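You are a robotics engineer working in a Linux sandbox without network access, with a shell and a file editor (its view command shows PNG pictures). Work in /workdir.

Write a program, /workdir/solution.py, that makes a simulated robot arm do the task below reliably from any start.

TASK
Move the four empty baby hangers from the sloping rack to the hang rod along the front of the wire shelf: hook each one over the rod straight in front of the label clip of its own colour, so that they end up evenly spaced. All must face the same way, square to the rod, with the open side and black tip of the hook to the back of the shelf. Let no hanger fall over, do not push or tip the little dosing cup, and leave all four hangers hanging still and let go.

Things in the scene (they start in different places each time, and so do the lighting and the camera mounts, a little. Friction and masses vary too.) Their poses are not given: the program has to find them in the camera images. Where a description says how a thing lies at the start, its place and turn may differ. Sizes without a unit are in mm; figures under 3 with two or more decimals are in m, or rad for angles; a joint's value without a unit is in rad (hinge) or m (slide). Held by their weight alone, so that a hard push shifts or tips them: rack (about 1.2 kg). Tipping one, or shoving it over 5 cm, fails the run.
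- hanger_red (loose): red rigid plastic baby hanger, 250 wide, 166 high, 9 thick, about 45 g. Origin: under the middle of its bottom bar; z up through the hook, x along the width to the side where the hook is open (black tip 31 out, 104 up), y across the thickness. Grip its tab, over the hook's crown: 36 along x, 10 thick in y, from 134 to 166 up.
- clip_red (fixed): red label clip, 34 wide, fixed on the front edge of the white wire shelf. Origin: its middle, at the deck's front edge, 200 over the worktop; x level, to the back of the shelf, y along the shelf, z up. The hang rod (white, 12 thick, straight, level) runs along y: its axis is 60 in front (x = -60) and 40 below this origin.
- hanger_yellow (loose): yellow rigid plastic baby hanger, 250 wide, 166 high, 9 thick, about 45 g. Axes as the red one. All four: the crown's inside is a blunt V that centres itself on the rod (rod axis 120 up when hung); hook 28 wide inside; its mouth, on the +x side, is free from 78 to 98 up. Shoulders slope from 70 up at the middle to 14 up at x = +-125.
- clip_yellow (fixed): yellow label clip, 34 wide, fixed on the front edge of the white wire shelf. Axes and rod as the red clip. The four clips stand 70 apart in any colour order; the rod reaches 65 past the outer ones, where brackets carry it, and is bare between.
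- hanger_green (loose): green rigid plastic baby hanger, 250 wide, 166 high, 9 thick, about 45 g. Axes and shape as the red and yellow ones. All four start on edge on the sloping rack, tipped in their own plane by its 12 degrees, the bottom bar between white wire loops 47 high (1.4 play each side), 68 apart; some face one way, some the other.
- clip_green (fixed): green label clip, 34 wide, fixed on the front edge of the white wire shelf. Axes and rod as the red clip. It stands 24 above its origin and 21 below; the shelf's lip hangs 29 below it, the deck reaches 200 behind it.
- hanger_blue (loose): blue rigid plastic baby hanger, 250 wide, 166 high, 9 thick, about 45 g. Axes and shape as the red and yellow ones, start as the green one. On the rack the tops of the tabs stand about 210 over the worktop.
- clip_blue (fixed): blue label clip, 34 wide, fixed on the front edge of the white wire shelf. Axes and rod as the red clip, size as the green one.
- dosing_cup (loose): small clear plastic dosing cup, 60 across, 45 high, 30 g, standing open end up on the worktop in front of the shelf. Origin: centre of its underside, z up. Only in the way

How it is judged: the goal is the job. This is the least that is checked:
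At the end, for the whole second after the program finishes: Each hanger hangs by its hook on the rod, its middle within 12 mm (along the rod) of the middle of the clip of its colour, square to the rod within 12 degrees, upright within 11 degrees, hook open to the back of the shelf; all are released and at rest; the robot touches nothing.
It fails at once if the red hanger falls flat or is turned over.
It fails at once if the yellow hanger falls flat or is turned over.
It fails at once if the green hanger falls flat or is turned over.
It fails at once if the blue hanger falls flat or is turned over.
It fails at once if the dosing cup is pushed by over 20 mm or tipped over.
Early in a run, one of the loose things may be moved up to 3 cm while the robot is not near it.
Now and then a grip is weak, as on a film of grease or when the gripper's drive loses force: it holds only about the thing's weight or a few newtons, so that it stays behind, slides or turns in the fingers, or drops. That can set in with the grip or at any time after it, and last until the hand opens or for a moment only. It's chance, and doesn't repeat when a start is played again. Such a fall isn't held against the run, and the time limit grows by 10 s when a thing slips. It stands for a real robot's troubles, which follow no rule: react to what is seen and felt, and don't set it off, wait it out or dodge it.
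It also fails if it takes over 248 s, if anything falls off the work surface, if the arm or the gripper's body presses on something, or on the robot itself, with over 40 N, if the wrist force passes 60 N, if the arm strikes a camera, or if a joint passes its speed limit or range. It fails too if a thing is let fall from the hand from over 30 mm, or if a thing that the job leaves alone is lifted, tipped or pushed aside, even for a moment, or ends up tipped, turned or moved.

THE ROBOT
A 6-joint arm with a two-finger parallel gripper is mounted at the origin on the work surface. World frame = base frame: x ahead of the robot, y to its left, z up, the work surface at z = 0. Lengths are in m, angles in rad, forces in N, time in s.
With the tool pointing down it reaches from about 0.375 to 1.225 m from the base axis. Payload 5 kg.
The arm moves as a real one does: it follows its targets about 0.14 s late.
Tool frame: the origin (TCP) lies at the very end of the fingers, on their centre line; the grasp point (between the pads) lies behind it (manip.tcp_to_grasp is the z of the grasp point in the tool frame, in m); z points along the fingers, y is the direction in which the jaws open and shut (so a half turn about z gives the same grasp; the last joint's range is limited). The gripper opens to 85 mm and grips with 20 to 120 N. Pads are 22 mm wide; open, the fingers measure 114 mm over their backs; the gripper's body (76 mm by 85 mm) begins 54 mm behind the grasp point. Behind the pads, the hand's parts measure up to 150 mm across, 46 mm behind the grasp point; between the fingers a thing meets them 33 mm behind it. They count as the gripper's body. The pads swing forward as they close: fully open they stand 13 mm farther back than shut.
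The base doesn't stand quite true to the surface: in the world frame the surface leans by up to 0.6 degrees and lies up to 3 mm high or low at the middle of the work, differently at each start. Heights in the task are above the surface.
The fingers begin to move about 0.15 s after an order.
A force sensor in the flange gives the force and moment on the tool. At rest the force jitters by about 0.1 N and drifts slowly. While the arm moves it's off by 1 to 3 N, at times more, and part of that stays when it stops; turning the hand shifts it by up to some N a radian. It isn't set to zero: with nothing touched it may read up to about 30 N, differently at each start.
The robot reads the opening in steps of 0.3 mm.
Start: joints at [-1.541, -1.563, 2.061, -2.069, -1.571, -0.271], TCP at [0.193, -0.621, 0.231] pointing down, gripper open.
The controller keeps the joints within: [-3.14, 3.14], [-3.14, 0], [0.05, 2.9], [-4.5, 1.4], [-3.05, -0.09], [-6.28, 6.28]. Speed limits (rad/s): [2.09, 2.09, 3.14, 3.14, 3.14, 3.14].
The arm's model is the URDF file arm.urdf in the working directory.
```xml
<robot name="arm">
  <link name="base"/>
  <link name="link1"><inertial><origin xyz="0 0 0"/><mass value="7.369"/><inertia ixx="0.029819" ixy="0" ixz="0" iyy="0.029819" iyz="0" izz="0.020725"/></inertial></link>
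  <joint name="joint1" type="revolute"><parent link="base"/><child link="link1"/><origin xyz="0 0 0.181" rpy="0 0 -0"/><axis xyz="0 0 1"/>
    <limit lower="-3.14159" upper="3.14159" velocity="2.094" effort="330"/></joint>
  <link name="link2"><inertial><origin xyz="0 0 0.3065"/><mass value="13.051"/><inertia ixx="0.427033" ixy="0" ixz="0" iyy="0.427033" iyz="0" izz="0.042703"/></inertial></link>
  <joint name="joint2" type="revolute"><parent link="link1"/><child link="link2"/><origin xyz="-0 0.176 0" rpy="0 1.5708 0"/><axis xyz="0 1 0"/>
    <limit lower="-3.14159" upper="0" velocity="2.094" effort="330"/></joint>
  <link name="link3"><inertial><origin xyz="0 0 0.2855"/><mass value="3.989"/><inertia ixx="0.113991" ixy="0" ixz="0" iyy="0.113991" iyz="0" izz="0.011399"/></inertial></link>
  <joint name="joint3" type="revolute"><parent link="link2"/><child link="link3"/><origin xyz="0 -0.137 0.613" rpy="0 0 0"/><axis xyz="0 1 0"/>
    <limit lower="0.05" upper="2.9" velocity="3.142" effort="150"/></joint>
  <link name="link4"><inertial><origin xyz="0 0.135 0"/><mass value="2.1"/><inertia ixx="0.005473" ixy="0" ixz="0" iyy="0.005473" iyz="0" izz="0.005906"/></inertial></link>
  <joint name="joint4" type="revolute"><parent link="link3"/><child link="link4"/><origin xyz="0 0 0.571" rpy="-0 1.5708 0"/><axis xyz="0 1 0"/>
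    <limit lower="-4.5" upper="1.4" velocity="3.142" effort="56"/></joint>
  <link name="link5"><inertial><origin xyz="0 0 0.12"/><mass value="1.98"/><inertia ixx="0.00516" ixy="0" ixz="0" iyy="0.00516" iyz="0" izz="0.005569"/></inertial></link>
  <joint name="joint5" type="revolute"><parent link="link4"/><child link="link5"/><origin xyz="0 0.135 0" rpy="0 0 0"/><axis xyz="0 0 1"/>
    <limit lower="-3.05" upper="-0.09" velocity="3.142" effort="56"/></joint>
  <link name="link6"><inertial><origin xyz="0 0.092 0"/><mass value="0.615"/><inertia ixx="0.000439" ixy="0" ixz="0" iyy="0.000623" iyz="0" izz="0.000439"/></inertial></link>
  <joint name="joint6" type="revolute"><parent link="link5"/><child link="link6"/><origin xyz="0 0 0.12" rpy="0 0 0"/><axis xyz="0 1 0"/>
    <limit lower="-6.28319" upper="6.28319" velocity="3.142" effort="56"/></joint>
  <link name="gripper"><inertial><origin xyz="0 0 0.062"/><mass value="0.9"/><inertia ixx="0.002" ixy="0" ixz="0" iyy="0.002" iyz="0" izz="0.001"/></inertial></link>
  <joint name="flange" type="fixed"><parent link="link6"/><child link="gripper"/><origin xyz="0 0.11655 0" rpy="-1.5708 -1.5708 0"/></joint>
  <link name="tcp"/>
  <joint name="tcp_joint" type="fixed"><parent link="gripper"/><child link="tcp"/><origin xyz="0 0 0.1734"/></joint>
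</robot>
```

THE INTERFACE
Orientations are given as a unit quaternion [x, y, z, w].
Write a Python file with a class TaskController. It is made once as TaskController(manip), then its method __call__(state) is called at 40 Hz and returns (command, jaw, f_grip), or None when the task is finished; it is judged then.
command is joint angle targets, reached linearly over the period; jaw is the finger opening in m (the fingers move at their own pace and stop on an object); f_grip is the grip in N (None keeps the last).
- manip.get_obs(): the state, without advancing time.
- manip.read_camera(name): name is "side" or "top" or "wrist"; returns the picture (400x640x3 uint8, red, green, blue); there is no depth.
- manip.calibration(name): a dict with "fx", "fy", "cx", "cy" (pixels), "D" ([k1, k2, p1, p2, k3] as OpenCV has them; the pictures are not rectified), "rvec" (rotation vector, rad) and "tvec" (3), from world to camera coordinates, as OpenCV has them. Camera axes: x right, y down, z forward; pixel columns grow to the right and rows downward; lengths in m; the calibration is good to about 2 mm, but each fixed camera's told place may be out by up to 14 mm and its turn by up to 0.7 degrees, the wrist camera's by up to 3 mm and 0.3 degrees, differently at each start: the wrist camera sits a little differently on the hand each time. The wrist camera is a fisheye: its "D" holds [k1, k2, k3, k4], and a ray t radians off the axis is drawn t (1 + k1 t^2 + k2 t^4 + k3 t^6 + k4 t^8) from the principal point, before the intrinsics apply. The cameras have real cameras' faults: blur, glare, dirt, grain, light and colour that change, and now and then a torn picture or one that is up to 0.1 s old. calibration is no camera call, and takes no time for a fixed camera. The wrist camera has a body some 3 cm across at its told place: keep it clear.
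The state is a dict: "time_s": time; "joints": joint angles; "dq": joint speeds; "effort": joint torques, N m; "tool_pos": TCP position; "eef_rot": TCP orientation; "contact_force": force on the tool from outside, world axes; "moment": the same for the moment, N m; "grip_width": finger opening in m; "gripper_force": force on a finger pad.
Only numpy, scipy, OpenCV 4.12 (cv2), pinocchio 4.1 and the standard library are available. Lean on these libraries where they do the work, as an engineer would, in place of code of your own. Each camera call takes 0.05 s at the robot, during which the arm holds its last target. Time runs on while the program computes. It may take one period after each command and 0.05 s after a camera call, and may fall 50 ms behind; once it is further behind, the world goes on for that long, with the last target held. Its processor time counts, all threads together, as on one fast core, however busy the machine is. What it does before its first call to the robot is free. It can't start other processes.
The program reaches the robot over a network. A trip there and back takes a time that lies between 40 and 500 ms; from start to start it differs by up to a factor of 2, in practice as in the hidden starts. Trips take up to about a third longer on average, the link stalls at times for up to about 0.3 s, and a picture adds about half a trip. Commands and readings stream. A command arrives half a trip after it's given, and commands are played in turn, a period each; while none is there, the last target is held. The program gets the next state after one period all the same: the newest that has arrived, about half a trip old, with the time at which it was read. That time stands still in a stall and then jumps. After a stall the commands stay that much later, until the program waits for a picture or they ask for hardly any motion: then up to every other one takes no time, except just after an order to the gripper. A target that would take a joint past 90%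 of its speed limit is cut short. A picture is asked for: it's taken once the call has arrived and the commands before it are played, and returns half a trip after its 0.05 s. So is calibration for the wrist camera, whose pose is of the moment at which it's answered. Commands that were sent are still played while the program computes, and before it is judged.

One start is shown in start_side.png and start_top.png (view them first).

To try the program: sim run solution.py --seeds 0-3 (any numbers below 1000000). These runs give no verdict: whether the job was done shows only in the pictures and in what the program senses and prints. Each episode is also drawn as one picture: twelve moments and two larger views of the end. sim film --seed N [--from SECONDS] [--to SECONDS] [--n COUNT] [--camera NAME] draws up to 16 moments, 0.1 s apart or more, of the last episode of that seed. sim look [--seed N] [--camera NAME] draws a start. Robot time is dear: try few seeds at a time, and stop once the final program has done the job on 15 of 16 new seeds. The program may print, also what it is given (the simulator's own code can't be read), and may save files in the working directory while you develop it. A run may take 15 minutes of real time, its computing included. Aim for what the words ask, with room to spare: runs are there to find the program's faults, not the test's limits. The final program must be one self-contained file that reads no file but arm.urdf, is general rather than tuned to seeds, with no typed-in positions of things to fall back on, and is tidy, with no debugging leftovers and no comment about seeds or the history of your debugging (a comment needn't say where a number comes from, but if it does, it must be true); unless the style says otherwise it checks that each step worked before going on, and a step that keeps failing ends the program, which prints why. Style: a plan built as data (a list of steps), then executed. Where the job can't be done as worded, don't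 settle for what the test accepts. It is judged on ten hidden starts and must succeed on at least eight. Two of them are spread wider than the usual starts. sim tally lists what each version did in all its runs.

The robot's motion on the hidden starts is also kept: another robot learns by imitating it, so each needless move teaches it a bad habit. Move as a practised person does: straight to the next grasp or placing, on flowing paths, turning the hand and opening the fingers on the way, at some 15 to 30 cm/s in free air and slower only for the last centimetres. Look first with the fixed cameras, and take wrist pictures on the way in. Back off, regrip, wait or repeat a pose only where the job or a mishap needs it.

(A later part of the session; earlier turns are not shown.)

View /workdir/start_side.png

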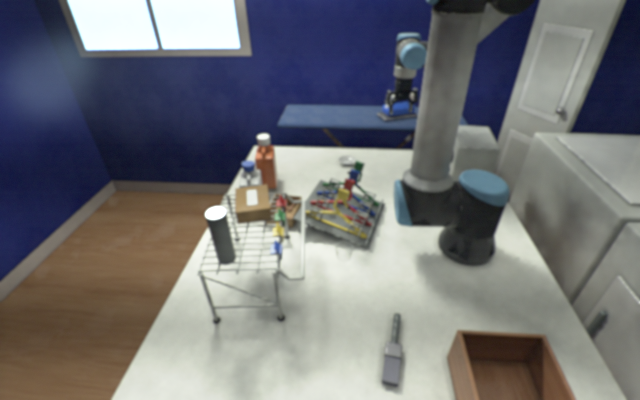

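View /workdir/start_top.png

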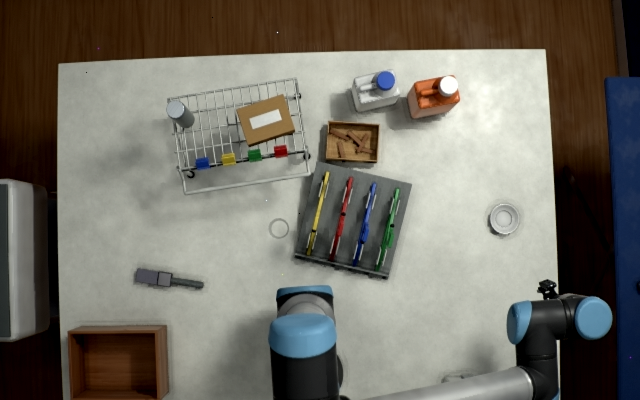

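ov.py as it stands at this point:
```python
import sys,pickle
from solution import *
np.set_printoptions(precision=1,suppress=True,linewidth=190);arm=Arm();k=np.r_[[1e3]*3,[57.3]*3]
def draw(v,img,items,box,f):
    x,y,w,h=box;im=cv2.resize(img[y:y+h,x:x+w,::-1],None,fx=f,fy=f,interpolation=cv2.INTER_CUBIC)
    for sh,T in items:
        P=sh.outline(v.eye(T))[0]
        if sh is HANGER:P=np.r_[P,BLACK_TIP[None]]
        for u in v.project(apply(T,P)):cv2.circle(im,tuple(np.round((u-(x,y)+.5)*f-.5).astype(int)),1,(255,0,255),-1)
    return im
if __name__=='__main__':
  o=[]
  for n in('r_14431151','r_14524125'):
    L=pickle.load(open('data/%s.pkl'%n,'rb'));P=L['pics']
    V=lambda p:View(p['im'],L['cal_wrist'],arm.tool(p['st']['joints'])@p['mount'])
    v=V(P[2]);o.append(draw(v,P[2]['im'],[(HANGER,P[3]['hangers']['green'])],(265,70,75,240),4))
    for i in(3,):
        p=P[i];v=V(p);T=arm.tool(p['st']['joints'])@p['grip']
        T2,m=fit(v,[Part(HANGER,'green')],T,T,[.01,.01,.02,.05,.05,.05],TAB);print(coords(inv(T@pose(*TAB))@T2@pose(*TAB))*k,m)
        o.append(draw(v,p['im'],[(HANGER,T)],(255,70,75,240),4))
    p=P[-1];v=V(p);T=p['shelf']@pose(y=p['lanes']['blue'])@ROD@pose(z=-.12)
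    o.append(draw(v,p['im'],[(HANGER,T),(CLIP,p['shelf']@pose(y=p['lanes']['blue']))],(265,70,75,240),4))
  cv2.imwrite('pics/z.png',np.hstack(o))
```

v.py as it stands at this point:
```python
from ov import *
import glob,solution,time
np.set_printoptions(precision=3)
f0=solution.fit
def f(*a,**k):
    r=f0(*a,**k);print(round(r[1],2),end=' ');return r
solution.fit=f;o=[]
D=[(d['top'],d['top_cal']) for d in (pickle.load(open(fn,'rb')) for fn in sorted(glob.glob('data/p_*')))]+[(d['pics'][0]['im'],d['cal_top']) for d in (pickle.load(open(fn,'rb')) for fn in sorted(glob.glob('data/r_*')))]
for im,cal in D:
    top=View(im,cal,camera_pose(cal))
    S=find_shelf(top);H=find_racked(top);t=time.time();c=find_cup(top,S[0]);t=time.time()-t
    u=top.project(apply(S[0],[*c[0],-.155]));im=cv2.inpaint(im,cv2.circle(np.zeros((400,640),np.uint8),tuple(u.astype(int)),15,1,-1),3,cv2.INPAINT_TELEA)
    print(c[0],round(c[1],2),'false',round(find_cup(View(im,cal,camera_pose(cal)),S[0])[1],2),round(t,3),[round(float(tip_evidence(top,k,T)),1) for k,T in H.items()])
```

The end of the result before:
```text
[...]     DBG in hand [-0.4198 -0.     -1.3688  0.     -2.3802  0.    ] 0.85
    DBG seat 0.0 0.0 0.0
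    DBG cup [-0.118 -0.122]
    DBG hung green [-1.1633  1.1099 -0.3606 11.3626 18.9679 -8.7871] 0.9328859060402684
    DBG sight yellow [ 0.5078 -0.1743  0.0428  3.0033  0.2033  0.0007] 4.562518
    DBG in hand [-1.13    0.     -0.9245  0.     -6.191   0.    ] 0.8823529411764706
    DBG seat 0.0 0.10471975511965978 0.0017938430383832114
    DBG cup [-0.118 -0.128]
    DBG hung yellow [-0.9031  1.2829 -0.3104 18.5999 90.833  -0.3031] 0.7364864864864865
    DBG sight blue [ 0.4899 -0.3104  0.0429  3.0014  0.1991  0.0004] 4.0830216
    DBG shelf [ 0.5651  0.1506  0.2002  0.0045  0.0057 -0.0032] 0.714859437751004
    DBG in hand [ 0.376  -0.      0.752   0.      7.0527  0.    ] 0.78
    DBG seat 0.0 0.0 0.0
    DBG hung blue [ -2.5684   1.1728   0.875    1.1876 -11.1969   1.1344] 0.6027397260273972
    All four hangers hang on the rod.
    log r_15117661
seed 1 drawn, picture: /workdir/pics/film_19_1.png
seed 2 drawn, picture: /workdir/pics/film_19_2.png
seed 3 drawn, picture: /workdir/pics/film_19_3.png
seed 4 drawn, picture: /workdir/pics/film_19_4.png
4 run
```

```bash
cd /workdir; export OMP_NUM_THREADS=1; cat > v.py <<'E'
from ov import *
L=pickle.load(open('data/r_15086095.pkl','rb'));P=L['pics']
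V=lambda p:View(p['im'],L['cal_wrist'],arm.tool(p['st']['joints'])@p['mount'])
p=P[3];v=V(p);print([q['name'] for q in P])
a=draw(v,p['im'],[(HANGER,T) for T in P[4]['hangers'].values()],(160,60,320,240),4)
p=P[4];v=V(p);b=draw(v,p['im'],[(HANGER,arm.tool(p['st']['joints'])@p['grip'])],(230,60,120,240),4)
cv2.imwrite('pics/z.png',np.hstack([a,b]))
E
python3 v.py
```

View /workdir/pics/z.png

```text
['wrist', 'top', 'top', 'wrist', 'wrist', 'wrist', 'wrist', 'wrist']
```

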